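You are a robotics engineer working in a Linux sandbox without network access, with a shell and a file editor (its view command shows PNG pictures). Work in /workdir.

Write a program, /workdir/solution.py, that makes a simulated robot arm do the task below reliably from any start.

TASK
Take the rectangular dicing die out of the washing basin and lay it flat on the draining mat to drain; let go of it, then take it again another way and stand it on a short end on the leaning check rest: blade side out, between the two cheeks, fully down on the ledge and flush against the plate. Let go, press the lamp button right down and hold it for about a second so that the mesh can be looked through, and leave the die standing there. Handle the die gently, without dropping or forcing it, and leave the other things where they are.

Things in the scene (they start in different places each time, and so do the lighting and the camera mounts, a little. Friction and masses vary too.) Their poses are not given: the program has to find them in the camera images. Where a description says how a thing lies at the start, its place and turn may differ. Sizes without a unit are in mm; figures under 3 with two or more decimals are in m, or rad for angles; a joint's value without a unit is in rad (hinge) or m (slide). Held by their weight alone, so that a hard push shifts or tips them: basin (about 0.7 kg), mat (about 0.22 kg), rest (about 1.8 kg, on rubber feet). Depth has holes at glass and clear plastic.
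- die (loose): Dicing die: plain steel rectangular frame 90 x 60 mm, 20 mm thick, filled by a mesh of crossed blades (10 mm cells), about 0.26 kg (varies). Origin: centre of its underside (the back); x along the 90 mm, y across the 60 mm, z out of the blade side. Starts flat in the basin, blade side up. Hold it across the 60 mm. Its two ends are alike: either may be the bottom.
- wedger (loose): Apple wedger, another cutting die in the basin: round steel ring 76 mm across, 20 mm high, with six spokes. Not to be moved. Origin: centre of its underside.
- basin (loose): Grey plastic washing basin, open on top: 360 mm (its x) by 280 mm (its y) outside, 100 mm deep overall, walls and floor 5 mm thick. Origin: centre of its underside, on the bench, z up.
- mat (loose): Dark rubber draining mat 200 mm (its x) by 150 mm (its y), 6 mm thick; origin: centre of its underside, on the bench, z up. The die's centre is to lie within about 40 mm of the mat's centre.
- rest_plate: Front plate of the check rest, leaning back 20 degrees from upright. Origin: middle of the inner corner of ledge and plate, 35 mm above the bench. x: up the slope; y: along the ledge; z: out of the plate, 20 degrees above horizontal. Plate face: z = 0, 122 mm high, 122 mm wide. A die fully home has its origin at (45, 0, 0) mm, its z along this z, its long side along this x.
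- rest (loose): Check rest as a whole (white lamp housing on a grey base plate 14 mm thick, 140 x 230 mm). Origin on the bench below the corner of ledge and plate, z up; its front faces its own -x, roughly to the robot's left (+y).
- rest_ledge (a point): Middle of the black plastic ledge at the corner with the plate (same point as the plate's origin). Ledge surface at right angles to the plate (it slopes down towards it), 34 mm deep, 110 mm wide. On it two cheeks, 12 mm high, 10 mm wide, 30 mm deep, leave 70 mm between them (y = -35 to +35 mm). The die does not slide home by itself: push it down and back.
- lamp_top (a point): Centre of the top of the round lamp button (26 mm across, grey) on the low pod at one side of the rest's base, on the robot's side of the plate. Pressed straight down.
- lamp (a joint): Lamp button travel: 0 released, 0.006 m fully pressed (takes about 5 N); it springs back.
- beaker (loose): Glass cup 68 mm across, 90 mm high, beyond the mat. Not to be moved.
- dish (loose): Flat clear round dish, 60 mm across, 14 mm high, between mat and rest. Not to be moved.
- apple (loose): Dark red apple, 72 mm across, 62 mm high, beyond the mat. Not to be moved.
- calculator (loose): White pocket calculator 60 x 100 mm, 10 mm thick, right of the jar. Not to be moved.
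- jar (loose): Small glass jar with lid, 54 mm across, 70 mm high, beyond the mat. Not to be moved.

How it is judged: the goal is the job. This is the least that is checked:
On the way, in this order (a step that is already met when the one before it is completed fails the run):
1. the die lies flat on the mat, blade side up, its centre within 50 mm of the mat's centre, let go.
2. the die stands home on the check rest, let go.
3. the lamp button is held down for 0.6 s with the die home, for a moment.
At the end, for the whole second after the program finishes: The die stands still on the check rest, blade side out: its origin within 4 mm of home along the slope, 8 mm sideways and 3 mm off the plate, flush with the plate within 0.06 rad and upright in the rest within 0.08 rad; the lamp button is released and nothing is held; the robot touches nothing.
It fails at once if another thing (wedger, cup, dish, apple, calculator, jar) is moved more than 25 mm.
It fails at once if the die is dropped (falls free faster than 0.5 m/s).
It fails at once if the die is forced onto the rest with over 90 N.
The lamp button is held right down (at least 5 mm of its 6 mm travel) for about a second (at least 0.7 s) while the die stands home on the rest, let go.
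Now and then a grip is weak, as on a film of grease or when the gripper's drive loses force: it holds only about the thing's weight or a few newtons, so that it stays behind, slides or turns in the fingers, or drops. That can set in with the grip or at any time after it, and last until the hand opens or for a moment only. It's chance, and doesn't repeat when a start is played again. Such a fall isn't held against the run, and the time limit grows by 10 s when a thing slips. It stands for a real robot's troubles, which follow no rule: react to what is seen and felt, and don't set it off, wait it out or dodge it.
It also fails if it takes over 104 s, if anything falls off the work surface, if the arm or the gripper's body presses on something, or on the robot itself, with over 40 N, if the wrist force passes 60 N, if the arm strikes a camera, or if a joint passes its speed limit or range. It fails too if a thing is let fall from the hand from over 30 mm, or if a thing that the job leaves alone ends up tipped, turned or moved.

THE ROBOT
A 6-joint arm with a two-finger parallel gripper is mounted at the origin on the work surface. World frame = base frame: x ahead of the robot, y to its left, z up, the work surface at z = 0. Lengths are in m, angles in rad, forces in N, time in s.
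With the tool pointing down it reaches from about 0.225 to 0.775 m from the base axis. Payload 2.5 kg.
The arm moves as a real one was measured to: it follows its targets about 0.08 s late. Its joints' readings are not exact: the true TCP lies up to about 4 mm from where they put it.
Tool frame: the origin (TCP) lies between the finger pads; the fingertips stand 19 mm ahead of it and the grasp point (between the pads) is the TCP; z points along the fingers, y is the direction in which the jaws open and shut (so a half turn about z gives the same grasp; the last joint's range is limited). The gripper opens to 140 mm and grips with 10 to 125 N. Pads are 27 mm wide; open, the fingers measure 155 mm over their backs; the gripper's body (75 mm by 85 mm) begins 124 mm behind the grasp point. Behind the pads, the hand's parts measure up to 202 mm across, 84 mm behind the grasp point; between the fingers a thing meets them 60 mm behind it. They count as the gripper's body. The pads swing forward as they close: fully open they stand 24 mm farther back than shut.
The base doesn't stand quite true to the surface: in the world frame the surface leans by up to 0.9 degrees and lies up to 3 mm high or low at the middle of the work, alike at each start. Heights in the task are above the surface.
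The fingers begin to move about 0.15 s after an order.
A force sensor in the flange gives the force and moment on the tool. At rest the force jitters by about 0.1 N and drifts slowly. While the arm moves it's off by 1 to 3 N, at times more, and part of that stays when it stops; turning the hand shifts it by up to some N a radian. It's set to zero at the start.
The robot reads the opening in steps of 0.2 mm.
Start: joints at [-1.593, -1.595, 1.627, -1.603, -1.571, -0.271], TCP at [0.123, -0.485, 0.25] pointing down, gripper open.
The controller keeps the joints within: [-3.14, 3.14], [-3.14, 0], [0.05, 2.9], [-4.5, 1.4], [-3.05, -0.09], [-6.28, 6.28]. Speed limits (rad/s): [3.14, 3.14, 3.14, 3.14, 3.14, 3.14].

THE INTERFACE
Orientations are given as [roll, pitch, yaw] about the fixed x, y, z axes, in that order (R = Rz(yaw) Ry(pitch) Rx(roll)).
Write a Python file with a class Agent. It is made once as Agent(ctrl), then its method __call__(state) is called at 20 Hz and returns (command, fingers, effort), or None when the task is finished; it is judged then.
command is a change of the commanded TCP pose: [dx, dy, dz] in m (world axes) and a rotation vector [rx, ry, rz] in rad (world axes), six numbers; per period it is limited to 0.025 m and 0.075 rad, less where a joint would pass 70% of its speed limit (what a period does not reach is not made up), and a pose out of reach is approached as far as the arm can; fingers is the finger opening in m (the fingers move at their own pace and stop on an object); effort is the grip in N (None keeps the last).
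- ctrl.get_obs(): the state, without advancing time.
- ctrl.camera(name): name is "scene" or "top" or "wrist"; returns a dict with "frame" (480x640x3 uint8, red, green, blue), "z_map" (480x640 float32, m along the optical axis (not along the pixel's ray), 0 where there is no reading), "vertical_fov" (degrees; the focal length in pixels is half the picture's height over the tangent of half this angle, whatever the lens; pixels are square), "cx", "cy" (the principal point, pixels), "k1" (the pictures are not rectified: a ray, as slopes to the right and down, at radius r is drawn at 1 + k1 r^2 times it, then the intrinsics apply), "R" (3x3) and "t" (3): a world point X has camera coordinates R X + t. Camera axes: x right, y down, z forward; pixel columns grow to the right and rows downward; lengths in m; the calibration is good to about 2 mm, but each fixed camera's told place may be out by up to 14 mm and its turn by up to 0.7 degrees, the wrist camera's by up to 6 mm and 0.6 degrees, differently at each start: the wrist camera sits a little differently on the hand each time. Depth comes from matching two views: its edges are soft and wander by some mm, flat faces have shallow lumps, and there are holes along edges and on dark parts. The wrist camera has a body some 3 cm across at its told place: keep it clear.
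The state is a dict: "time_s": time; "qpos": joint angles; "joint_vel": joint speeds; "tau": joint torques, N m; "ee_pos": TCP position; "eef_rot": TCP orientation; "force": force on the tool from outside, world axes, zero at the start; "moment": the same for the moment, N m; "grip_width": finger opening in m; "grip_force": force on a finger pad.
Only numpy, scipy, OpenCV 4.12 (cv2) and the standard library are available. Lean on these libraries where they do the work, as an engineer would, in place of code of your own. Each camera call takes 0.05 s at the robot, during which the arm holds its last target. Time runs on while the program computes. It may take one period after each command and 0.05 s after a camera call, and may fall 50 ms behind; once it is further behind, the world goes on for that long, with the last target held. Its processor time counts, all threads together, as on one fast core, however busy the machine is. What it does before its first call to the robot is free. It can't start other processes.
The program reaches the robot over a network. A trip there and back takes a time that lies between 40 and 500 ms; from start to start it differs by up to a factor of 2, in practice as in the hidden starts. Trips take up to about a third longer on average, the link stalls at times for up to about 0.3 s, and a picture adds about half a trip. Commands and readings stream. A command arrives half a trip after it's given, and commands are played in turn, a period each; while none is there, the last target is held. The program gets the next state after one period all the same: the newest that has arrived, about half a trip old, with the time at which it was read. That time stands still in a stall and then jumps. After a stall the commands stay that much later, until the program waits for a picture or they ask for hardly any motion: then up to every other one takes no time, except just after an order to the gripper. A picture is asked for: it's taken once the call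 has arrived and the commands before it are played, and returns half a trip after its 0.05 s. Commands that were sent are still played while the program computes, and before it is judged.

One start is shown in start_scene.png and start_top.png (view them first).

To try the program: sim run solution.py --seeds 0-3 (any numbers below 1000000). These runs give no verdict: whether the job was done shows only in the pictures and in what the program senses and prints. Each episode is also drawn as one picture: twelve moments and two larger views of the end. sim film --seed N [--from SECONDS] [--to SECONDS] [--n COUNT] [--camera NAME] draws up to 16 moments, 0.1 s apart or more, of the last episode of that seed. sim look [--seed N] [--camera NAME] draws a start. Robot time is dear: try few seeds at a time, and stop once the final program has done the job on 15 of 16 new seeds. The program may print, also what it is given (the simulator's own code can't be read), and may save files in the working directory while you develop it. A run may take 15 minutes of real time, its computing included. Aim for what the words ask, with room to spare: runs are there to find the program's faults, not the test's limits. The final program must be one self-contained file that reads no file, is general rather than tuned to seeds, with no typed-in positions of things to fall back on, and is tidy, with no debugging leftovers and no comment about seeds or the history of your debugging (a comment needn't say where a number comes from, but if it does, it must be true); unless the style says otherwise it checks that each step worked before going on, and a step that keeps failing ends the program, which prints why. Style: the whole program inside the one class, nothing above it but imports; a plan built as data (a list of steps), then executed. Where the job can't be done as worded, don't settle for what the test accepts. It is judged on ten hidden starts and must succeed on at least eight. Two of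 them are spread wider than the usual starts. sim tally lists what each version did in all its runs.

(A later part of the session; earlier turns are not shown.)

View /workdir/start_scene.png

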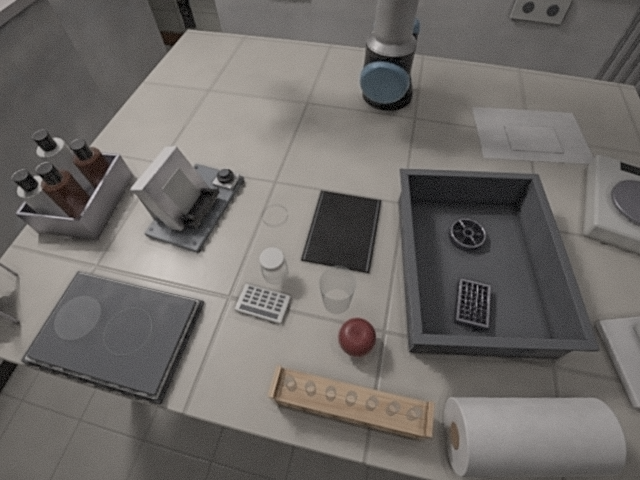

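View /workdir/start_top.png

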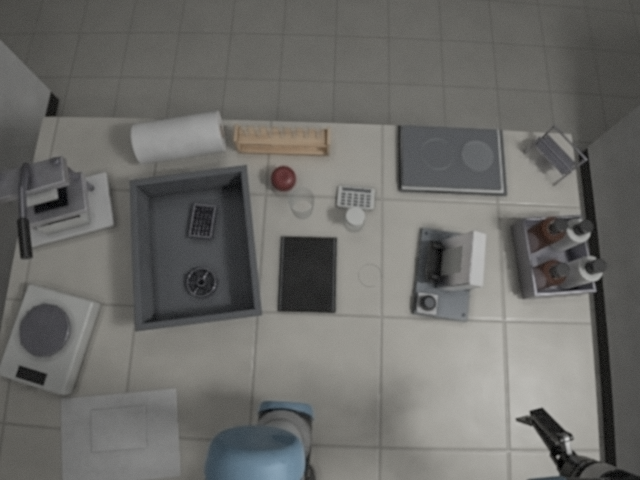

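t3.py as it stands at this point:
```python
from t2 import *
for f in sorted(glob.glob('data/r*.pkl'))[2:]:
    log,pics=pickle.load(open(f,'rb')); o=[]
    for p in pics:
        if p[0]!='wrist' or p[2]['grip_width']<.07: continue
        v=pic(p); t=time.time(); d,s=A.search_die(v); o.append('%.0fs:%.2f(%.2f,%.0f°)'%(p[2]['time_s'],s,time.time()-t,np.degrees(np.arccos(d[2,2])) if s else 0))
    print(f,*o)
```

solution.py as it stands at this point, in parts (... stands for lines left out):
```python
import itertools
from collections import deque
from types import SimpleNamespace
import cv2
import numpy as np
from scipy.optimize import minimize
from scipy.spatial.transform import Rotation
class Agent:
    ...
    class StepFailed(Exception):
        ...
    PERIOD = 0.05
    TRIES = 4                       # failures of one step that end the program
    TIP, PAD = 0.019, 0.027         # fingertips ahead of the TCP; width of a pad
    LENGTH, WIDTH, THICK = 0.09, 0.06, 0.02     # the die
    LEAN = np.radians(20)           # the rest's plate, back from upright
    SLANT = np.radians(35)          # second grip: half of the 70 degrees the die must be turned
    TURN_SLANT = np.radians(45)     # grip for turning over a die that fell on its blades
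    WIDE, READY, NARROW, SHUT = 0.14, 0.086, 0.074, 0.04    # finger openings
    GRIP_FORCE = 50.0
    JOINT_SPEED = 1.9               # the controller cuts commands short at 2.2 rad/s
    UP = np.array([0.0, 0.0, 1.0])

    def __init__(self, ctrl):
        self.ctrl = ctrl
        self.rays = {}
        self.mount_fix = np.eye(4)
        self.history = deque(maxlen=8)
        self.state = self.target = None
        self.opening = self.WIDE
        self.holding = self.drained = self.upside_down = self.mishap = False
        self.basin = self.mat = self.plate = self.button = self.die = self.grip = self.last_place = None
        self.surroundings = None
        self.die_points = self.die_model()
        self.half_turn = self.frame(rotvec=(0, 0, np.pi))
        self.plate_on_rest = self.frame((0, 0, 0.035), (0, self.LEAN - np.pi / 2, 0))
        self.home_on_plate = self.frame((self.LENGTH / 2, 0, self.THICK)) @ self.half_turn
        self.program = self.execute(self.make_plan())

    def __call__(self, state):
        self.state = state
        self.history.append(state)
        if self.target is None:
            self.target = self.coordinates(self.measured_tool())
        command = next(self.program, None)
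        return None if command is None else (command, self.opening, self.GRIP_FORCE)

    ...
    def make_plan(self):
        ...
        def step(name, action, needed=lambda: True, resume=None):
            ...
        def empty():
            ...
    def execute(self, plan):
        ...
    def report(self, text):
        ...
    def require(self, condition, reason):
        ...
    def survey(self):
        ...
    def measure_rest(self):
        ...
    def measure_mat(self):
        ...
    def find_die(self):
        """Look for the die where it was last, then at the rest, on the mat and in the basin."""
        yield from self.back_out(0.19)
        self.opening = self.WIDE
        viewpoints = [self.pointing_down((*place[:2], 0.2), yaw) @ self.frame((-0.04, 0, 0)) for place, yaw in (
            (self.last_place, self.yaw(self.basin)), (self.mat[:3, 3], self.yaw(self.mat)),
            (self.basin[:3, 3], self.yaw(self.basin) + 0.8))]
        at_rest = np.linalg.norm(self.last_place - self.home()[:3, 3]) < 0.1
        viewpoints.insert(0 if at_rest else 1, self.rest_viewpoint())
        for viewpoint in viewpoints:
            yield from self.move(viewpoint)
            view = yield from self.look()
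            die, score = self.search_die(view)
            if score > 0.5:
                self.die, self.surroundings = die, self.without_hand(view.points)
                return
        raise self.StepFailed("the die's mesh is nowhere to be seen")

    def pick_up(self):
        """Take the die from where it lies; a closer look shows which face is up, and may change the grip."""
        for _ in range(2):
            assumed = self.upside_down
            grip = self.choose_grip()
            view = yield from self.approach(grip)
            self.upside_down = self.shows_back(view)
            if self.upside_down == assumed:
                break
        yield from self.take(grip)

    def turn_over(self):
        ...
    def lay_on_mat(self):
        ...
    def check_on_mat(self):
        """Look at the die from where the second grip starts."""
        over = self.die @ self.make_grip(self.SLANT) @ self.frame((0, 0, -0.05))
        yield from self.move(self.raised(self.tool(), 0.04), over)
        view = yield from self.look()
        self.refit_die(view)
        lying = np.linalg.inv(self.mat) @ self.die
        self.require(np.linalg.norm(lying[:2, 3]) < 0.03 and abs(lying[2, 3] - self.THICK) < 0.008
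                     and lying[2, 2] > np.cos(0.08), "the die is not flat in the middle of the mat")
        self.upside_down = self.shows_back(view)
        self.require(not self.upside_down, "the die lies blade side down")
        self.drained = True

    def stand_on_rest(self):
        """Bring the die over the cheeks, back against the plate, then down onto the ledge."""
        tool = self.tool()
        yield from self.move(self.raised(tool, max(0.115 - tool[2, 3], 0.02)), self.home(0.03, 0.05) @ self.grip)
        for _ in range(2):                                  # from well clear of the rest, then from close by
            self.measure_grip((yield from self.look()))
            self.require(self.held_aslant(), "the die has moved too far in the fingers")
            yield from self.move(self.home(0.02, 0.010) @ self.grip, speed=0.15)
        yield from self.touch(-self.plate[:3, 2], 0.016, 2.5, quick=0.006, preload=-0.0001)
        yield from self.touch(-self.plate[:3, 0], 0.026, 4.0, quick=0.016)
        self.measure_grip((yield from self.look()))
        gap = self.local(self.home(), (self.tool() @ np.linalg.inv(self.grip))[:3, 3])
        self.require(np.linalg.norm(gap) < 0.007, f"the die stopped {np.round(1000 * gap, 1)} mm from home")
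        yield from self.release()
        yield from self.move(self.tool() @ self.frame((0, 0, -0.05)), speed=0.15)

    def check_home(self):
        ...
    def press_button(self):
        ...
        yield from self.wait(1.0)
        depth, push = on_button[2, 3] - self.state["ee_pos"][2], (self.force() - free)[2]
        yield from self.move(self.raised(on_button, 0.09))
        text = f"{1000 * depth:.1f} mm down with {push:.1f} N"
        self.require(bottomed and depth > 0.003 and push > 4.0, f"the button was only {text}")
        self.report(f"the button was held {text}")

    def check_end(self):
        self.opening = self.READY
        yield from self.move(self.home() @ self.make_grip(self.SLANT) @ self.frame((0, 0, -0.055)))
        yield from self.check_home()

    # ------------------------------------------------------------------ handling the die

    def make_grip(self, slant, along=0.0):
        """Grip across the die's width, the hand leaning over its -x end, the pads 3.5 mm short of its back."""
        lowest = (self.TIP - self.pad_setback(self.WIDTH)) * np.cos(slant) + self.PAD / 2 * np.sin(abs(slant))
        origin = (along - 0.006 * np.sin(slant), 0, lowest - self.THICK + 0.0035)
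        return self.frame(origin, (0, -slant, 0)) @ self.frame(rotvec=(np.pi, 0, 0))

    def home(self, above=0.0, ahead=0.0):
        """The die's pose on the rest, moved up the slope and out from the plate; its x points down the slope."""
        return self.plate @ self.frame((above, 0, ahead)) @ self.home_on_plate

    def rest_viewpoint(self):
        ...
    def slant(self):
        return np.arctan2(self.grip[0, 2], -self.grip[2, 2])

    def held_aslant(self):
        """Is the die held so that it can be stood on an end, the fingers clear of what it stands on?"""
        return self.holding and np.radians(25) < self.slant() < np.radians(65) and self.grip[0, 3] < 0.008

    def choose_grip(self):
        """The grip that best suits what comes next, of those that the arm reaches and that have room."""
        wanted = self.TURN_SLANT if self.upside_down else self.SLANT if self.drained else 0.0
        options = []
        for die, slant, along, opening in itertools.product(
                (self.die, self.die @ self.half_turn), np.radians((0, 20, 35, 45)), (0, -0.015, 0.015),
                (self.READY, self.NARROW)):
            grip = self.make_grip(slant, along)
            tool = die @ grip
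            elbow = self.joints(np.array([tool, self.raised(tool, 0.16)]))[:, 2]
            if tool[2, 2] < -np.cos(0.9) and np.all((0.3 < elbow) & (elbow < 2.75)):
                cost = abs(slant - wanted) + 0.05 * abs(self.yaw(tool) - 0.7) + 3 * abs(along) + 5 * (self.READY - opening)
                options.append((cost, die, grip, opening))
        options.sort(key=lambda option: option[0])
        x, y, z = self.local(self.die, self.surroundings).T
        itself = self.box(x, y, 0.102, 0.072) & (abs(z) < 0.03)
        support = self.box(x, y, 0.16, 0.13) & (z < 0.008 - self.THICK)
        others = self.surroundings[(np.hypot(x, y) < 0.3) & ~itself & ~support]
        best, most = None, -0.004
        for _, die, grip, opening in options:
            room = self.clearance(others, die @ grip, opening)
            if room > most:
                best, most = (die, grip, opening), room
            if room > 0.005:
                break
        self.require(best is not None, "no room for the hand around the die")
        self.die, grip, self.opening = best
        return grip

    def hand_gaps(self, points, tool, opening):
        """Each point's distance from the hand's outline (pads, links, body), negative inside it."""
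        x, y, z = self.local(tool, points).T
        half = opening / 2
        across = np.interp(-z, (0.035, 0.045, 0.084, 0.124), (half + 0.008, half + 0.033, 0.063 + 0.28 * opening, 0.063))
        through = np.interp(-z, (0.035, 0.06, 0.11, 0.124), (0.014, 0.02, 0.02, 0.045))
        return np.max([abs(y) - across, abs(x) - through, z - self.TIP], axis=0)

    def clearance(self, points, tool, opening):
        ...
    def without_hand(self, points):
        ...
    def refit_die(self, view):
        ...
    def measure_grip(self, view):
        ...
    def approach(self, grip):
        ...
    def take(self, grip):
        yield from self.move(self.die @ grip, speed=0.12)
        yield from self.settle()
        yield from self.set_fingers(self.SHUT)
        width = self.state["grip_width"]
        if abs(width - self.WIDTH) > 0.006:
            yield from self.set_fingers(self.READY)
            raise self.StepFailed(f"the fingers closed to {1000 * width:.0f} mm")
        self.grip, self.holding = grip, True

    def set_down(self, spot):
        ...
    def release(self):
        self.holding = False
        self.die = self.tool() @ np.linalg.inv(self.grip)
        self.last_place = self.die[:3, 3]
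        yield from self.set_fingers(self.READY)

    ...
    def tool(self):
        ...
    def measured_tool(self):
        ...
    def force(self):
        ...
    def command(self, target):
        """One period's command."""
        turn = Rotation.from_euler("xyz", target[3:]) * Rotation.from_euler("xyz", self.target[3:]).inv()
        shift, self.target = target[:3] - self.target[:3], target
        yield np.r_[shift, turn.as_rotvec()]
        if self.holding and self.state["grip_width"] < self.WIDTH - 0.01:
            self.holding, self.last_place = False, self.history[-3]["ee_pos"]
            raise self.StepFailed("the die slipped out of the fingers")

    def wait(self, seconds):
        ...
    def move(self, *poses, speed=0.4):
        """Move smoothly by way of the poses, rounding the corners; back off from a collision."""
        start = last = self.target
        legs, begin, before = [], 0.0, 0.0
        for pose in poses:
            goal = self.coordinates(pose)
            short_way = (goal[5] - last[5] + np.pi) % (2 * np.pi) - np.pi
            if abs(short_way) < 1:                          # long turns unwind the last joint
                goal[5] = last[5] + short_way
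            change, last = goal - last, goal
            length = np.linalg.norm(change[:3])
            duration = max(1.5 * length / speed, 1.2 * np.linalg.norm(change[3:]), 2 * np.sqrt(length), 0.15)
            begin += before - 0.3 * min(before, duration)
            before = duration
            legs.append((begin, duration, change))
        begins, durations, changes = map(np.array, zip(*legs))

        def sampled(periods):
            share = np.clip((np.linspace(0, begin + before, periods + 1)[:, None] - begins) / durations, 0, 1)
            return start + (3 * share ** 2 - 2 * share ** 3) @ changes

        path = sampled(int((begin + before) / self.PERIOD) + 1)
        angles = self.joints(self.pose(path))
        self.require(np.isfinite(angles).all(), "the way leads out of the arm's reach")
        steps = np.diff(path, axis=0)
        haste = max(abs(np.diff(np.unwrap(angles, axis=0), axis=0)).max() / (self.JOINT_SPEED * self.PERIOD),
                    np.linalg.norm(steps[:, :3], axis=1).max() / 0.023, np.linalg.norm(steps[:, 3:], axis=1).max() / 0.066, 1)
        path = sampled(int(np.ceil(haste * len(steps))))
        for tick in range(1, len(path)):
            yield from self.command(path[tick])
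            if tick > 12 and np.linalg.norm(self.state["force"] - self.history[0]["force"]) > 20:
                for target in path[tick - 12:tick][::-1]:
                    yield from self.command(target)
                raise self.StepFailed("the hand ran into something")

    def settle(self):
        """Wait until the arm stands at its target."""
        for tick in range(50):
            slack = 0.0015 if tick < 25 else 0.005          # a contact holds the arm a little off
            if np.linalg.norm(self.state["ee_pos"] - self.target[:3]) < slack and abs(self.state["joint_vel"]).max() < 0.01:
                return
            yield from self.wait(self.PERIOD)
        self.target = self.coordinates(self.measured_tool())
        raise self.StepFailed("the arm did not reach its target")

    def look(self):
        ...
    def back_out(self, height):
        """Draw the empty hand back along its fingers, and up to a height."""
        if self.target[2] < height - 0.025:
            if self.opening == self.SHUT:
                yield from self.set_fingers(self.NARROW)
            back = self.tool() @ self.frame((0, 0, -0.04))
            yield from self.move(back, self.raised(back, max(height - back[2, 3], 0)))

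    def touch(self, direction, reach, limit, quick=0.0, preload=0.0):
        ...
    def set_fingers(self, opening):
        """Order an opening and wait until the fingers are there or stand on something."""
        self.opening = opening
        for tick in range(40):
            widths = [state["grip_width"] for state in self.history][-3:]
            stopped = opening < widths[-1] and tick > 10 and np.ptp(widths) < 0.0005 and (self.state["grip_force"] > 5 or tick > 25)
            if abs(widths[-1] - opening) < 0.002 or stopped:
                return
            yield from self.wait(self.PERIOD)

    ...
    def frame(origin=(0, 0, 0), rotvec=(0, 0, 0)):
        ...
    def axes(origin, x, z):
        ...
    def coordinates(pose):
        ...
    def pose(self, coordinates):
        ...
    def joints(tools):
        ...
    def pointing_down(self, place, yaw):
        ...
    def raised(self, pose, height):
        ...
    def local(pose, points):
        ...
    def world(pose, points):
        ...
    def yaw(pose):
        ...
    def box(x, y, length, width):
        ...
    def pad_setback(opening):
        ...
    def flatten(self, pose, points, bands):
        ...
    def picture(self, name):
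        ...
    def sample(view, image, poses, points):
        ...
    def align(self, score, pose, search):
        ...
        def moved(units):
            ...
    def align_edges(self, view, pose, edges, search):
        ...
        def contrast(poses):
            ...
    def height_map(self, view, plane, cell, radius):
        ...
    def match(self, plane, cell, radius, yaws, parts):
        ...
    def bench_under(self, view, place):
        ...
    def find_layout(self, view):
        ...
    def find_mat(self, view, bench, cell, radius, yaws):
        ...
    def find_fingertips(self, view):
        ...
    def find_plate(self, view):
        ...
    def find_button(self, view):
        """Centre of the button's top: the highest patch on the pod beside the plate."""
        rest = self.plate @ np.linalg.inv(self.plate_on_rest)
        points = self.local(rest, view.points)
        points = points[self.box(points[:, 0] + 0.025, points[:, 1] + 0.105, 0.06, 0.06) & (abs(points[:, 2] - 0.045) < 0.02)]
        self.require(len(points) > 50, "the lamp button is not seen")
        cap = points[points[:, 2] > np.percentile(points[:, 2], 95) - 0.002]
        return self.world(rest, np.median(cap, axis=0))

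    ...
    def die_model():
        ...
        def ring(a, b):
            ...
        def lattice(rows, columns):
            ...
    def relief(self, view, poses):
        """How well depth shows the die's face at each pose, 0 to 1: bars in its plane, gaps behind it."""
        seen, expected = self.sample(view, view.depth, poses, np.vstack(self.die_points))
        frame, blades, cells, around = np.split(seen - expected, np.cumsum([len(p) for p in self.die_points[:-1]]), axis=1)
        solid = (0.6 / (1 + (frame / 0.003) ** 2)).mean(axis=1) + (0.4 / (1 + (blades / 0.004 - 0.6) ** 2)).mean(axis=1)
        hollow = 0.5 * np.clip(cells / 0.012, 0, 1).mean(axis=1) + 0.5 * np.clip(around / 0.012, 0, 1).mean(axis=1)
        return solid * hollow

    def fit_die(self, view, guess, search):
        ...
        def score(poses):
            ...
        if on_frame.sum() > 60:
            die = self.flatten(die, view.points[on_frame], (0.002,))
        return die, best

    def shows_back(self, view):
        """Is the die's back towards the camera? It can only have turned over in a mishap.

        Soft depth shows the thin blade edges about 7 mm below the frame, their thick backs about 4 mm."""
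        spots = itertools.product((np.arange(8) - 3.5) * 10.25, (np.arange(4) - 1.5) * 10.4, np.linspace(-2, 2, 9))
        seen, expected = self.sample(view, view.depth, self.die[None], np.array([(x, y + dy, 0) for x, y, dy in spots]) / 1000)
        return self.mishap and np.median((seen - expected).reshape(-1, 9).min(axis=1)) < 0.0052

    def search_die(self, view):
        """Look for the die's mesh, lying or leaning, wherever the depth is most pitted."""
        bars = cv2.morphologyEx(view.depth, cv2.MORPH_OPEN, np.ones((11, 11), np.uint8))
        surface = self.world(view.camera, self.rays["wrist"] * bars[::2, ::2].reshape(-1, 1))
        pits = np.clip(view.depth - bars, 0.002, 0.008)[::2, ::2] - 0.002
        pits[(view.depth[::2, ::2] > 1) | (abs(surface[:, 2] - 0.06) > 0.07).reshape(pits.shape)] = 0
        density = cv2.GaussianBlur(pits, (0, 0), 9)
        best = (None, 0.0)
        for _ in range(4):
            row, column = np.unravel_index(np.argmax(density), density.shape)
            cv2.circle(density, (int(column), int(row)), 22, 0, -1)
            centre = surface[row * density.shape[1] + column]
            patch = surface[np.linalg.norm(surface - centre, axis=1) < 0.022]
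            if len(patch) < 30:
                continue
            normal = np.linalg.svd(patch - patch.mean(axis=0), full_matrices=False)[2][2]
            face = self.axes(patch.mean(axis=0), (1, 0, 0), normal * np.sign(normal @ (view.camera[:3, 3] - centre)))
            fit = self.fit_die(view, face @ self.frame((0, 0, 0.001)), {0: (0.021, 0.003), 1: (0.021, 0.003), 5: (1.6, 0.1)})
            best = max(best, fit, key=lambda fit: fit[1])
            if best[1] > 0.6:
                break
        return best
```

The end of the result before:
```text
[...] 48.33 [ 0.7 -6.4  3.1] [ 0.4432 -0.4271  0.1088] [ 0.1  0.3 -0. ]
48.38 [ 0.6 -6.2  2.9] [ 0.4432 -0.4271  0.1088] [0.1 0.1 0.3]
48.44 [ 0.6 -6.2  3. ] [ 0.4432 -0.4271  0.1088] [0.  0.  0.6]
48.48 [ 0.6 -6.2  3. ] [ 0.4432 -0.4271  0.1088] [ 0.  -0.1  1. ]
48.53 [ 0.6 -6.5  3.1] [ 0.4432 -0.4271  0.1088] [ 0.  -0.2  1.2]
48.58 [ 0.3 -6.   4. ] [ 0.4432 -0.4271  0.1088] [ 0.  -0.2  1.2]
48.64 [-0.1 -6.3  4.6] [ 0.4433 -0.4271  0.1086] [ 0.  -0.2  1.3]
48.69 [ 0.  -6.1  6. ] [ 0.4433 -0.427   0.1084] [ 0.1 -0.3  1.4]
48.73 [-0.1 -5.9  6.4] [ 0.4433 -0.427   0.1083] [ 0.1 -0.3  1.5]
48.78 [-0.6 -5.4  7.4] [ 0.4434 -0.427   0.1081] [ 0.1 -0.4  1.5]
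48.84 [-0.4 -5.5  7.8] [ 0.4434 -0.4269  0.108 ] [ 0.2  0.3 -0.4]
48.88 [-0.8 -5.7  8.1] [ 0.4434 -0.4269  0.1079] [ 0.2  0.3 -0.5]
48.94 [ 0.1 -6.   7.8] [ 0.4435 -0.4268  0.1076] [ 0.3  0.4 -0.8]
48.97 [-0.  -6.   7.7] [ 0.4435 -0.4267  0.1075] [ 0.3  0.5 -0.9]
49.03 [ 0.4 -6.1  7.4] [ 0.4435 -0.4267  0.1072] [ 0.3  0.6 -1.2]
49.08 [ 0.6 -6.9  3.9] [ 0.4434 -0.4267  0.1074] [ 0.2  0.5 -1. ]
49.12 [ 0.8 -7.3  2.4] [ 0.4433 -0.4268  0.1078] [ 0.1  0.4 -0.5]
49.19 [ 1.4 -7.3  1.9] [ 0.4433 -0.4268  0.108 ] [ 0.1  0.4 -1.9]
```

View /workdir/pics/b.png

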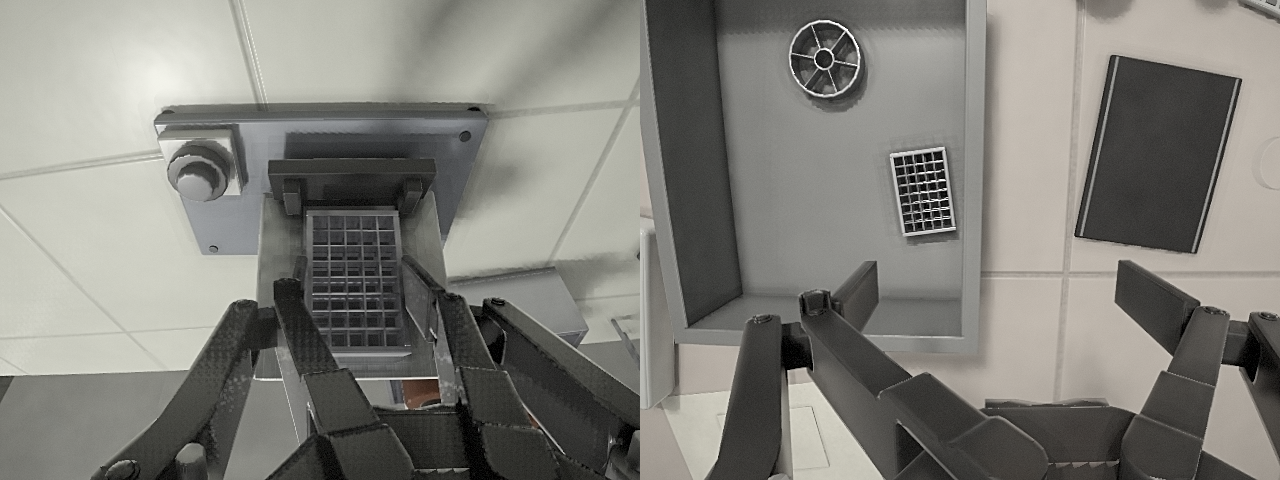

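```bash
cd /workdir; python3 - <<'E'
s=open('solution.py').read()
def between(a,b,new):
    global s
    i=s.index(a); j=s.index(b,i); s=s[:i]+new+s[j:]
def rep(a,b):
    global s
    assert s.count(a)==1,(a,s.count(a)); s=s.replace(a,b)
rep('''Bring the die over the cheeks, back against the plate, then down onto the ledge."""''','''Lower the die between the cheeks, then push it back and down, one contact at a time."""''')
between("        yield from self.touch(-self.plate[:3, 2], 0.016","        self.measure_grip((yield from self.look()))\n        gap",'''        down, back = -self.plate[:3, 0], -self.plate[:3, 2]
        yield from self.touch(down, 0.026, 3.0, quick=0.016, preload=-0.0012)
        yield from self.touch(back, 0.016, 3.0, quick=0.006, preload=-0.0003)
        yield from self.touch(down, 0.004, 4.0)
''')
rep("self.require(np.linalg.norm(gap) < 0.007,","self.require(np.all(abs(gap) < (0.005, 0.006, 0.004)),")
rep("WIDE, READY, NARROW, SHUT = 0.14, 0.086, 0.074, 0.04    # finger openings","WIDE, SHUT = 0.14, 0.04         # finger openings for looking and for gripping\n    PLAY, TIGHT_PLAY = 0.026, 0.014             # opening beyond the gripped span when taking or letting go")
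rep("        self.opening = self.WIDE\n        self.holding","        self.opening, self.span = self.WIDE, self.WIDTH\n        self.holding")
rep('''        yield from self.move(self.raised(self.tool(), 0.04), over)
        view''','''        yield from self.move(self.raised(self.tool(), 0.045), over)
        self.span, self.opening = self.WIDTH, self.WIDTH + self.PLAY
        view''')
rep('''    def check_end(self):
        self.opening = self.READY''','''    def check_end(self):
        self.opening = self.WIDTH + self.PLAY''')
rep('''    def make_grip(self, slant, along=0.0):
        """Grip across the die's width, the hand leaning over its -x end, the pads 3.5 mm short of its back."""
        lowest = (self.TIP - self.pad_setback(self.WIDTH)) * np.cos(slant) + self.PAD / 2 * np.sin(abs(slant))
        origin = (along - 0.006 * np.sin(slant), 0, lowest - self.THICK + 0.0035)
        return self.frame(origin, (0, -slant, 0)) @ self.frame(rotvec=(np.pi, 0, 0))
''','''    def make_grip(self, slant, along=0.0, span=WIDTH):
        """Grip across a span of the die, the hand leaning over its -x end, the pads 3.5 mm short of its back."""
        lowest = (self.TIP - self.pad_setback(span)) * np.cos(slant) + self.PAD / 2 * np.sin(slant)
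        origin = (along - 0.006 * np.sin(slant), 0, lowest - self.THICK + 0.0035)
        grip = self.frame(origin, (0, -slant, 0)) @ self.frame(rotvec=(np.pi, 0, 0))
        return grip if span == self.WIDTH else self.frame(rotvec=(0, 0, -np.pi / 2)) @ grip
''')
between("    def choose_grip","    def hand_gaps",'''    def grip_options(self):
        """Reachable (die pose, grip, span, opening) choices, those that best suit the next step first.

        The grip across the length comes last: it is for a die that has fallen alongside a wall."""
        wanted = self.TURN_SLANT if self.upside_down else self.SLANT if self.drained else 0.0
        ways = [(self.WIDTH, slant) for slant in np.radians((0, 20, 35, 45))] + [(self.LENGTH, 0.0)]
        options = []
        for die, (span, slant), along, play in itertools.product(
                (self.die, self.die @ self.half_turn), ways, (0, -0.015, 0.015), (self.PLAY, self.TIGHT_PLAY)):
            grip = self.make_grip(slant, along, span)
            tool = die @ grip
            elbow = self.joints(np.array([tool, self.raised(tool, 0.16)]))[:, 2]
            if tool[2, 2] < -np.cos(0.9) and np.all((0.3 < elbow) & (elbow < 2.75)):
                cost = abs(slant - wanted) + 0.05 * abs(self.yaw(tool) - 0.7) + 3 * abs(along) - 5 * play
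                options.append(((span, cost), (die, grip, span, span + play)))
        return [option for _, option in sorted(options, key=lambda ranked: ranked[0])]

    def choose_grip(self):
        """The first grip that leaves the hand some room, or else the roomiest."""
        x, y, z = self.local(self.die, self.surroundings).T
        itself = self.box(x, y, 0.102, 0.072) & (abs(z) < 0.03)
        support = self.box(x, y, 0.16, 0.13) & (z < 0.008 - self.THICK)
        others = self.surroundings[(np.hypot(x, y) < 0.3) & ~itself & ~support]
        best, most = None, -0.004
        for die, grip, span, opening in self.grip_options():
            if span == self.LENGTH and most > 0:
                break
            room = self.clearance(others, die @ grip, opening)
            if room > most:
                best, most = (die, grip, span, opening), room
            if room > 0.005:
                break
        self.require(best is not None, "no room for the hand around the die")
        self.die, grip, self.span, self.opening = best
        if self.span == self.LENGTH:
            self.report("no room across the die's width: taking it by its ends as far as the mat")
        return grip

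''')
rep('''            if span == self.LENGTH and most > 0:
                break
''','''            if span == self.LENGTH and most > 0 and best[2] == self.WIDTH:
                break
''')
rep('''        if abs(width - self.WIDTH) > 0.006:
            yield from self.set_fingers(self.READY)''','''        if abs(width - self.span) > 0.006:
            yield from self.set_fingers(max(self.span, width) + self.TIGHT_PLAY)''')
rep('''        self.measure_grip((yield from self.look()))
        yield from self.move(self.raised(spot @ self.grip, 0.018)''','''        if self.span == self.WIDTH:
            self.measure_grip((yield from self.look()))
        yield from self.move(self.raised(spot @ self.grip, 0.018)''')
rep('''        self.last_place = self.die[:3, 3]
        yield from self.set_fingers(self.READY)''','''        self.last_place = self.die[:3, 3]
        yield from self.set_fingers(self.span + self.PLAY)''')
rep('self.state["grip_width"] < self.WIDTH - 0.01','self.state["grip_width"] < self.span - 0.01')
rep("self.set_fingers(self.NARROW)","self.set_fingers(self.span + self.TIGHT_PLAY)")
# long lines
rep('''        haste = max(abs(np.diff(np.unwrap(angles, axis=0), axis=0)).max() / (self.JOINT_SPEED * self.PERIOD),
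                    np.linalg.norm(steps[:, :3], axis=1).max() / 0.023, np.linalg.norm(steps[:, 3:], axis=1).max() / 0.066, 1)''','''        haste = max(1, abs(np.diff(np.unwrap(angles, axis=0), axis=0)).max() / (self.JOINT_SPEED * self.PERIOD),
                    np.linalg.norm(steps[:, :3], axis=1).max() / 0.023,
                    np.linalg.norm(steps[:, 3:], axis=1).max() / 0.066)''')
rep('''            if np.linalg.norm(self.state["ee_pos"] - self.target[:3]) < slack and abs(self.state["joint_vel"]).max() < 0.01:''','''            still = abs(self.state["joint_vel"]).max() < 0.01
            if still and np.linalg.norm(self.state["ee_pos"] - self.target[:3]) < slack:''')
rep('''            stopped = opening < widths[-1] and tick > 10 and np.ptp(widths) < 0.0005 and (self.state["grip_force"] > 5 or tick > 25)
            if abs(widths[-1] - opening) < 0.002 or stopped:''','''            halted = opening < widths[-1] and tick > 10 and np.ptp(widths) < 0.0005
            if abs(widths[-1] - opening) < 0.002 or halted and (self.state["grip_force"] > 5 or tick > 25):''')
rep('''        points = points[self.box(points[:, 0] + 0.025, points[:, 1] + 0.105, 0.06, 0.06) & (abs(points[:, 2] - 0.045) < 0.02)]''','''        x, y, z = points.T
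        points = points[self.box(x + 0.025, y + 0.105, 0.06, 0.06) & (abs(z - 0.045) < 0.02)]''')
rep('''        frame, blades, cells, around = np.split(seen - expected, np.cumsum([len(p) for p in self.die_points[:-1]]), axis=1)''','''        bounds = np.cumsum([len(part) for part in self.die_points[:-1]])
        frame, blades, cells, around = np.split(seen - expected, bounds, axis=1)''')
rep('''        seen, expected = self.sample(view, view.depth, self.die[None], np.array([(x, y + dy, 0) for x, y, dy in spots]) / 1000)''','''        across_blades = np.array([(x, y + dy, 0) for x, y, dy in spots]) / 1000
        seen, expected = self.sample(view, view.depth, self.die[None], across_blades)''')
rep('''            fit = self.fit_die(view, face @ self.frame((0, 0, 0.001)), {0: (0.021, 0.003), 1: (0.021, 0.003), 5: (1.6, 0.1)})''','''            search = {0: (0.021, 0.003), 1: (0.021, 0.003), 5: (1.6, 0.1)}
            fit = self.fit_die(view, face @ self.frame((0, 0, 0.001)), search)''')
assert 'READY' not in s and 'NARROW' not in s
open('solution.py','w').write(s)
E
echo '[[2,0,12]]' > inj.json; rm -rf data/lock*; cat solution.py dbg.txt inj.txt > dev.py; sim run dev.py --seeds 20-20;  echo '[[1,1.05,6]]' > inj.json; rm -rf data/lock*;  sim run dev.py --seeds 21-21
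```

```text
seed 20: ran (58.23 s, 0.68 s of it while the program computed)
  peaks (forces smoothed over 0.04 s; joint_speed as a share of its limit): {'wrist_N': 19.35, 'joint_speed': 0.59}
  printed:
    inject [2, 0, 12]
       plate score 0.34 button [ -24.3 -104.8   45.7]
       grip slant 0 x 0.0 open 0.086 die [0.479 0.235 0.014] yaw 0.59 tilt 1
       touch True 17.1 peak 19.0 t 20.7
     25.8 s  stand the die on the rest: failed, the die slipped out of the fingers
       grip slant 35 x -0.003 open 0.086 die [ 0.437 -0.041  0.015] yaw 0.69 tilt 1
       touch True 18.7 peak 5.8 t 42.2
       touch True 8.7 peak 10.6 t 45.3
       touch True 1.3 peak 5.2 t 46.9
     48.7 s  the die is [ 0.2 -0.1  0.1] mm and [-0.008 -0.002  0.007] rad from home
       touch True 10.0 peak 18.7 t 53.6
     55.2 s  the button was held 4.7 mm down with 7.6 N
     56.4 s  the die is [ 0.2  0.  -0. ] mm and [-0.005 -0.006  0.006] rad from home
    /workdir/data/r21963415.pkl min grip 0.0
seed 20 drawn, picture: /workdir/pics/film_33_20.png
1 run
seed 21: ran (63.88 s, 0.44 s of it while the program computed)
  peaks (forces smoothed over 0.04 s; joint_speed as a share of its limit): {'wrist_N': 25.53, 'joint_speed': 0.6}
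  printed:
    inject [1, 1.05, 6]
       plate score 0.59 button [ -24.  -104.8   45.5]
       grip slant 0 x 0.0 open 0.086 die [0.415 0.311 0.014] yaw -0.56 tilt 1
     14.2 s  lay the die on the mat: failed, the die slipped out of the fingers
     16.4 s  no room across the die's width: taking it by its ends as far as the mat
       grip slant 0 x 0.0 open 0.11599999999999999 die [0.444 0.193 0.013] yaw -3.02 tilt 2
     19.7 s  no room across the die's width: taking it by its ends as far as the mat
       grip slant 0 x 0.0 open 0.11599999999999999 die [0.444 0.195 0.017] yaw -3.02 tilt 1
       touch True 17.5 peak 16.2 t 33.1
       touch True 19.0 peak 5.8 t 48.0
       touch True 9.7 peak 9.4 t 51.3
       touch True 1.2 peak 7.2 t 52.7
     54.4 s  the die is [ 0.2 -0.7  0.1] mm and [-0.009 -0.005  0.012] rad from home
       touch True 10.2 peak 18.5 t 59.4
     61.0 s  the button was held 4.9 mm down with 7.9 N
     62.2 s  the die is [ 0.2 -0.5 -0.1] mm and [-0.017  0.001  0.006] rad from home
    /workdir/data/r21973316.pkl min grip 0.0
seed 21 drawn, picture: /workdir/pics/film_34_21.png
1 run
```

```bash
cd /workdir; python3 - <<'E'
s=open('solution.py').read()
a='''            self.upside_down = self.shows_back(view)
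            if self.upside_down == assumed:'''
assert a in s
s=s.replace(a,'''            if self.span == self.WIDTH:
                self.upside_down = self.shows_back(view)
            if self.upside_down == assumed:''')
a='''Soft depth shows the thin blade edges about 7 mm below the frame, their thick backs about 4 mm."""'''
assert a in s
s=s.replace(a,'''Looking along the long blades, soft depth shows their thin edges about 7 mm below the frame
        and their thick backs about 4 mm."""''')
open('solution.py','w').write(s)
import pickle,numpy as np
log,p=pickle.load(open('data/r21973316.pkl','rb'))
F=np.array([l[0]['force'] for l in log])
for i in range(10,len(log)):
    d=np.linalg.norm(F[i]-F[i-10])
    if d>12: print(round(log[i][0]['time_s'],2),(F[i]-F[i-10]).round(1),log[i][0]['ee_pos'].round(4),round(log[i][0]['grip_width'],4))
E
sim film --seed 21 --from 21 --to 37 --n 12 --camera wrist
```

View /workdir/pics/part_7_21.png

```text
23.43 [-28.1  -6.2  62. ] [0.444  0.1954 0.0118] 0.0883
23.46 [-5.9 -1.7 18.2] [0.4443 0.1955 0.0124] 0.0881
23.53 [-5.7 -1.6 19.6] [0.4442 0.1955 0.0124] 0.0881
23.58 [-5.6 -1.6 19.6] [0.4442 0.1955 0.0124] 0.0881
23.64 [-5.8 -1.5 19.6] [0.4442 0.1955 0.0124] 0.0881
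23.68 [-6.3 -2.1 19.5] [0.4442 0.1955 0.0124] 0.0881
23.74 [-5.  -1.5 17.1] [0.4442 0.1955 0.0124] 0.0881
23.92 [ 28.5   6.2 -65.3] [0.4434 0.1954 0.0243] 0.0879
23.98 [  5.9   0.9 -21.4] [0.4436 0.1954 0.0369] 0.0879
24.03 [  6.4   1.5 -22. ] [0.4437 0.1954 0.0484] 0.0879
24.08 [  5.4   2.  -23.3] [0.4438 0.1954 0.061 ] 0.0879
24.13 [  6.3   1.7 -21.9] [0.4439 0.1955 0.0743] 0.0879
24.18 [  6.1   2.8 -20.7] [0.444  0.1955 0.0855] 0.0879
24.23 [  5.9   1.6 -19.2] [0.4441 0.1955 0.1008] 0.0879
33.02 [-3.5  2.  11.7] [ 0.4819 -0.0637  0.0151] 0.0879
33.09 [-5.4  2.3 15.4] [ 0.4819 -0.0637  0.0151] 0.0879
33.57 [  5.5  -1.9 -12.7] [ 0.482  -0.0637  0.0155] 0.1102
38.16 [-20.9  -4.6  32.6] [ 0.4788 -0.0641  0.0227] 0.0582
38.64 [ 20.7   3.4 -36.7] [ 0.4784 -0.064   0.0349] 0.0577
59.31 [-3.   3.9 12.8] [ 0.4096 -0.2955  0.0599] 0.0
picture: /workdir/pics/part_7_21.png
```

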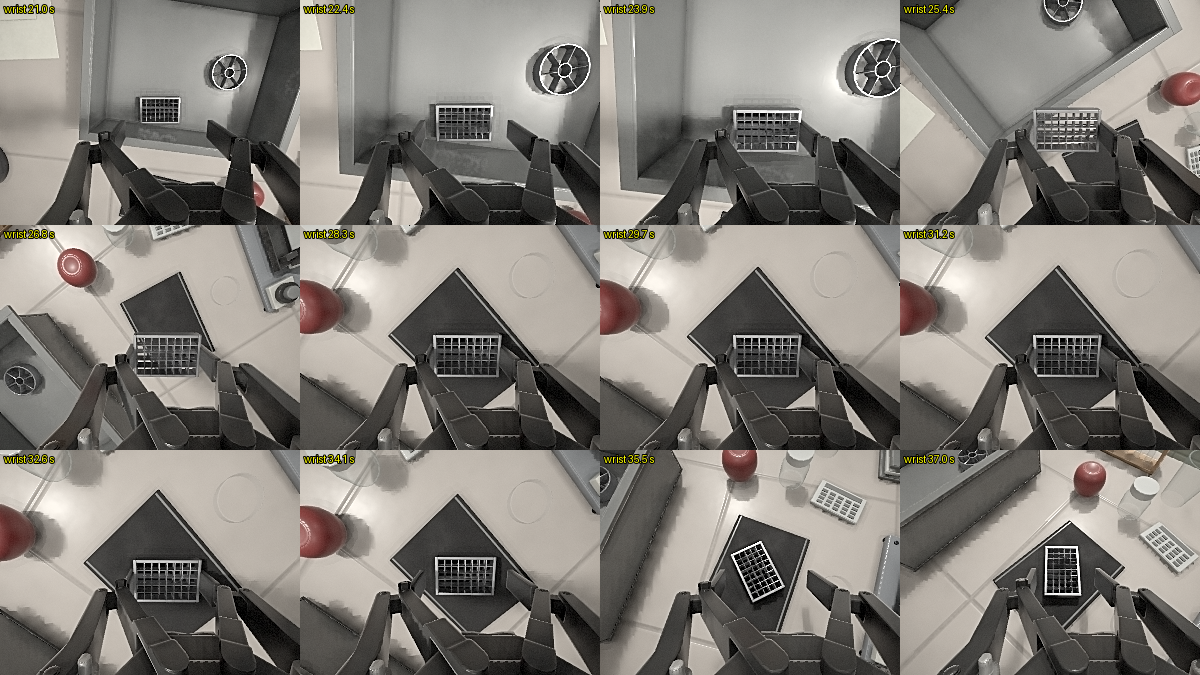

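```bash
cd /workdir; cat > t7.py <<'E'
import pickle,numpy as np,glob,sys
for f in sorted(glob.glob('data/r*.pkl'))[int(sys.argv[1]):]:
    log,p=pickle.load(open(f,'rb')); F=np.array([l[0]['force'] for l in log]); o=[]
    for i in range(20,len(log)-8):
        if log[i][3] and not log[i-1][3]:
            d=np.linalg.norm(F[i-12:i+3]-F[i-14],axis=1); o.append('%.0f/%.0f'%(d.max(),d[-2]))
    print(f,o)
E
python3 t7.py 2; python3 - <<'E'
s=open('/workdir/solution.py').read()
a='''        yield from self.set_fingers(self.SHUT)
        width'''
assert a in s
s=s.replace(a,'''        for self.opening in np.arange(self.span + 0.01, self.span - 0.006, -0.0012):    # meet the die softly
            yield from self.wait(self.PERIOD)
        yield from self.set_fingers(self.SHUT)
        width''').replace("for self.opening in np.arange(self.span + 0.01, self.span - 0.006, -0.0012):    # meet the die softly\n","for opening in np.arange(self.span + 0.01, self.span - 0.006, -0.0012):     # meet the die softly\n            self.opening = opening\n").replace("halted = opening < widths[-1] and tick > 10","halted = opening < widths[-1] and tick > 6")
open('/workdir/solution.py','w').write(s)
E
cat solution.py dbg.txt > dev.py; sim run dev.py --seeds 22-25; python3 t7.py -4
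```

```text
data/r21799112.pkl ['6/4', '8/8']
data/r21799492.pkl ['6/5', '24/12']
data/r21799503.pkl ['6/6', '8/6']
data/r21799775.pkl ['5/5', '8/7']
data/r21807542.pkl ['5/5', '42/7']
data/r21807926.pkl ['9/6', '5/5']
data/r21821680.pkl ['6/4', '5/4', '16/12']
data/r21823650.pkl ['22/11', '16/12', '9/7', '49/10']
data/r21824195.pkl ['10/10', '43/9', '40/6', '14/10']
data/r21883202.pkl ['4/4', '16/6', '10/6', '23/11']
data/r21910984.pkl ['7/6', '10/10']
data/r21912113.pkl ['22/14', '19/8', '9/8']
data/r21913608.pkl ['45/7', '6/6', '19/4', '10/7']
data/r21918926.pkl ['25/11', '9/7', '7/6', '9/7', '3/3', '10/8']
data/r21937137.pkl ['29/7']
data/r21942645.pkl ['15/14', '18/10']
data/r21944099.pkl ['16/16', '9/9', '20/12']
data/r21945580.pkl ['10/10', '9/7', '5/4']
data/r21963415.pkl ['16/16', '16/11', '18/10']
data/r21973316.pkl ['8/7', '68/21', '39/7']
seed 22: ran (46.89 s, 0.31 s of it while the program computed)
  peaks (forces smoothed over 0.04 s; joint_speed as a share of its limit): {'wrist_N': 26.38, 'joint_speed': 0.59}
  printed:
       plate score 0.48 button [ -24.  -105.3   45.4]
       grip slant 0 x 0.0 open 0.086 die [0.429 0.249 0.014] yaw 0.51 tilt 1
       touch True 19.3 peak 13.3 t 20.1
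       touch True 18.2 peak 6.0 t 32.3
       touch True 9.8 peak 8.3 t 35.3
       touch True 1.2 peak 5.5 t 36.5
     38.0 s  the die is [-0.  -0.4  0. ] mm and [-0.008  0.001 -0.001] rad from home
       touch True 10.0 peak 14.3 t 42.5
     44.2 s  the button was held 4.7 mm down with 7.1 N
     45.3 s  the die is [-0.4 -0.2 -0.2] mm and [-0.013 -0.003  0.004] rad from home
    /workdir/data/r21983814.pkl min grip 48.12385840046311
seed 23: ran (52.14 s, 0.56 s of it while the program computed)
  peaks (forces smoothed over 0.04 s; joint_speed as a share of its limit): {'wrist_N': 29.06, 'joint_speed': 0.6}
  printed:
       plate score 0.39 button [ -23.3 -104.3   45.9]
       grip slant 0 x 0.0 open 0.086 die [0.606 0.248 0.014] yaw -0.55 tilt 3
       touch True 18.4 peak 16.1 t 21.4
       touch True 19.5 peak 5.0 t 35.4
       touch True 9.7 peak 6.5 t 38.8
       touch True 1.5 peak 5.6 t 40.2
     41.9 s  the die is [ 0.5 -0.1  0.1] mm and [-0.003 -0.002  0.005] rad from home
       touch True 11.9 peak 14.9 t 47.5
     49.2 s  the button was held 6.5 mm down with 6.4 N
     50.4 s  the die is [ 0.6 -0.4  0.2] mm and [-0.002  0.    -0.   ] rad from home
    /workdir/data/r21984179.pkl min grip 46.90483868122101
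seed 24: ran (46.3 s, 0.44 s of it while the program computed)
  peaks (forces smoothed over 0.04 s; joint_speed as a share of its limit): {'wrist_N': 18.2, 'joint_speed': 0.57}
  printed:
       plate score 0.39 button [ -25.1 -103.3   46.2]
       grip slant 0 x 0.0 open 0.086 die [0.572 0.26  0.016] yaw -0.68 tilt 2
       touch True 13.0 peak 11.3 t 18.8
       touch True 18.3 peak 4.7 t 31.4
       touch True 10.6 peak 9.2 t 34.4
       touch True 1.3 peak 5.1 t 35.5
     37.0 s  the die is [-0.1  1.2 -0.4] mm and [-0.005  0.002 -0.002] rad from home
       touch True 11.8 peak 18.2 t 41.9
     43.5 s  the button was held 6.5 mm down with 9.0 N
     44.7 s  the die is [-0.2  0.9 -0.4] mm and [-0.003 -0.004  0.005] rad from home
    /workdir/data/r21983755.pkl min grip 21.53012752532959
seed 25: ran (49.79 s, 0.28 s of it while the program computed)
  peaks (forces smoothed over 0.04 s; joint_speed as a share of its limit): {'wrist_N': 17.26, 'joint_speed': 0.55}
  printed:
       plate score 0.4 button [ -25.6 -104.4   45.5]
       grip slant 0 x 0.0 open 0.086 die [0.545 0.195 0.015] yaw 0.33 tilt 3
       touch True 18.6 peak 15.9 t 20.7
       touch True 18.4 peak 5.4 t 34.1
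       touch True 10.0 peak 9.9 t 37.6
       touch True 1.4 peak 6.1 t 39.0
     40.6 s  the die is [-0.   0.1 -0.2] mm and [-0.003  0.004  0.001] rad from home
       touch True 10.8 peak 15.1 t 45.4
     47.0 s  the button was held 5.5 mm down with 7.0 N
     48.2 s  the die is [ 0.  -0.2 -0.4] mm and [ 0.007 -0.002 -0.003] rad from home
    /workdir/data/r21984116.pkl min grip 48.35144183367106
seed 22 drawn, picture: /workdir/pics/film_38_22.png
seed 23 drawn, picture: /workdir/pics/film_38_23.png
seed 24 drawn, picture: /workdir/pics/film_38_24.png
seed 25 drawn, picture: /workdir/pics/film_38_25.png
4 run
data/r21983755.pkl ['6/5', '13/12']
data/r21983814.pkl ['19/19', '27/25']
data/r21984116.pkl ['19/12', '25/16']
data/r21984179.pkl ['5/5', '31/29']
```

```bash
cd /workdir; python3 - <<'E'
import pickle
log,p=pickle.load(open('data/r21983755.pkl','rb'))
for st,t,o,h in log:
    if h and st['grip_force']<45: print(round(st['time_s'],2),round(st['grip_force'],1),st['force'].round(1),st['ee_pos'][2].round(4))
s=open('/workdir/solution.py').read()
def rep(a,b):
    global s
    assert s.count(a)==1,(a,s.count(a)); s=s.replace(a,b)
rep("    GRIP_FORCE = 50.0\n","    LIGHT, FIRM = 15.0, 45.0        # grips: closing hard would press the die into what it lies on\n")
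rep("(command, self.opening, self.GRIP_FORCE)","(command, self.opening, self.FIRM if self.holding else self.LIGHT)")
rep('''        self.grip, self.holding = grip, True
''','''        yield from self.move(self.raised(self.tool(), 0.002))
        self.grip, self.holding = grip, True
''')
open('/workdir/solution.py','w').write(s)
E
cat solution.py dbg.txt > dev.py; sim run dev.py --seeds 22-23; python3 t7.py -2
```

```text
18.41 27.9 [ 3.  -2.3 -2.2] 0.0267
18.46 21.5 [ 3.1 -2.5 -1.9] 0.0267
seed 22: ran (47.28 s, 0.22 s of it while the program computed)
  peaks (forces smoothed over 0.04 s; joint_speed as a share of its limit): {'wrist_N': 17.54, 'joint_speed': 0.59}
  printed:
       plate score 0.48 button [ -24.3 -104.3   45.4]
       grip slant 0 x 0.0 open 0.086 die [0.429 0.249 0.014] yaw 0.5 tilt 1
       touch True 19.3 peak 16.5 t 20.3
       touch True 18.4 peak 5.7 t 32.7
       touch True 9.8 peak 8.1 t 35.5
       touch True 1.3 peak 6.2 t 36.7
     38.2 s  the die is [-0.1 -0.1 -0. ] mm and [-0.008  0.     0.001] rad from home
       touch True 10.1 peak 17.8 t 42.8
     44.4 s  the button was held 4.7 mm down with 8.0 N
     45.5 s  the die is [-0.2 -0.1  0.1] mm and [-0.007 -0.001  0.003] rad from home
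    /workdir/data/r21993669.pkl min grip 14.655067776184296
seed 23: ran (51.2 s, 0.54 s of it while the program computed)
  peaks (forces smoothed over 0.04 s; joint_speed as a share of its limit): {'wrist_N': 17.89, 'joint_speed': 0.6}
  printed:
       plate score 0.39 button [ -23.3 -104.3   45.9]
       grip slant 0 x 0.0 open 0.086 die [0.606 0.248 0.014] yaw -0.55 tilt 3
     15.8 s  the die has moved 5 mm and 0.00 rad in the fingers
       grip moved [ 0.4  0.  -5.1] [ 0.  -0.3  0. ] F 54
       touch True 18.3 peak 18.8 t 21.3
       touch True 19.6 peak 5.3 t 34.6
       touch True 9.5 peak 5.6 t 37.8
       touch True 1.4 peak 6.6 t 39.2
     41.0 s  the die is [ 0.7 -0.4  0.1] mm and [-0.006 -0.006  0.007] rad from home
       touch True 11.9 peak 17.0 t 46.7
     48.3 s  the button was held 6.5 mm down with 6.7 N
     49.5 s  the die is [ 0.6 -0.5 -0.1] mm and [-0.003  0.002  0.005] rad from home
    /workdir/data/r21994493.pkl min grip 13.6353300511837
seed 22 drawn, picture: /workdir/pics/film_40_22.png
seed 23 drawn, picture: /workdir/pics/film_40_23.png
2 run
data/r21993669.pkl ['9/2', '11/2']
data/r21994493.pkl ['2/2', '13/10']
```

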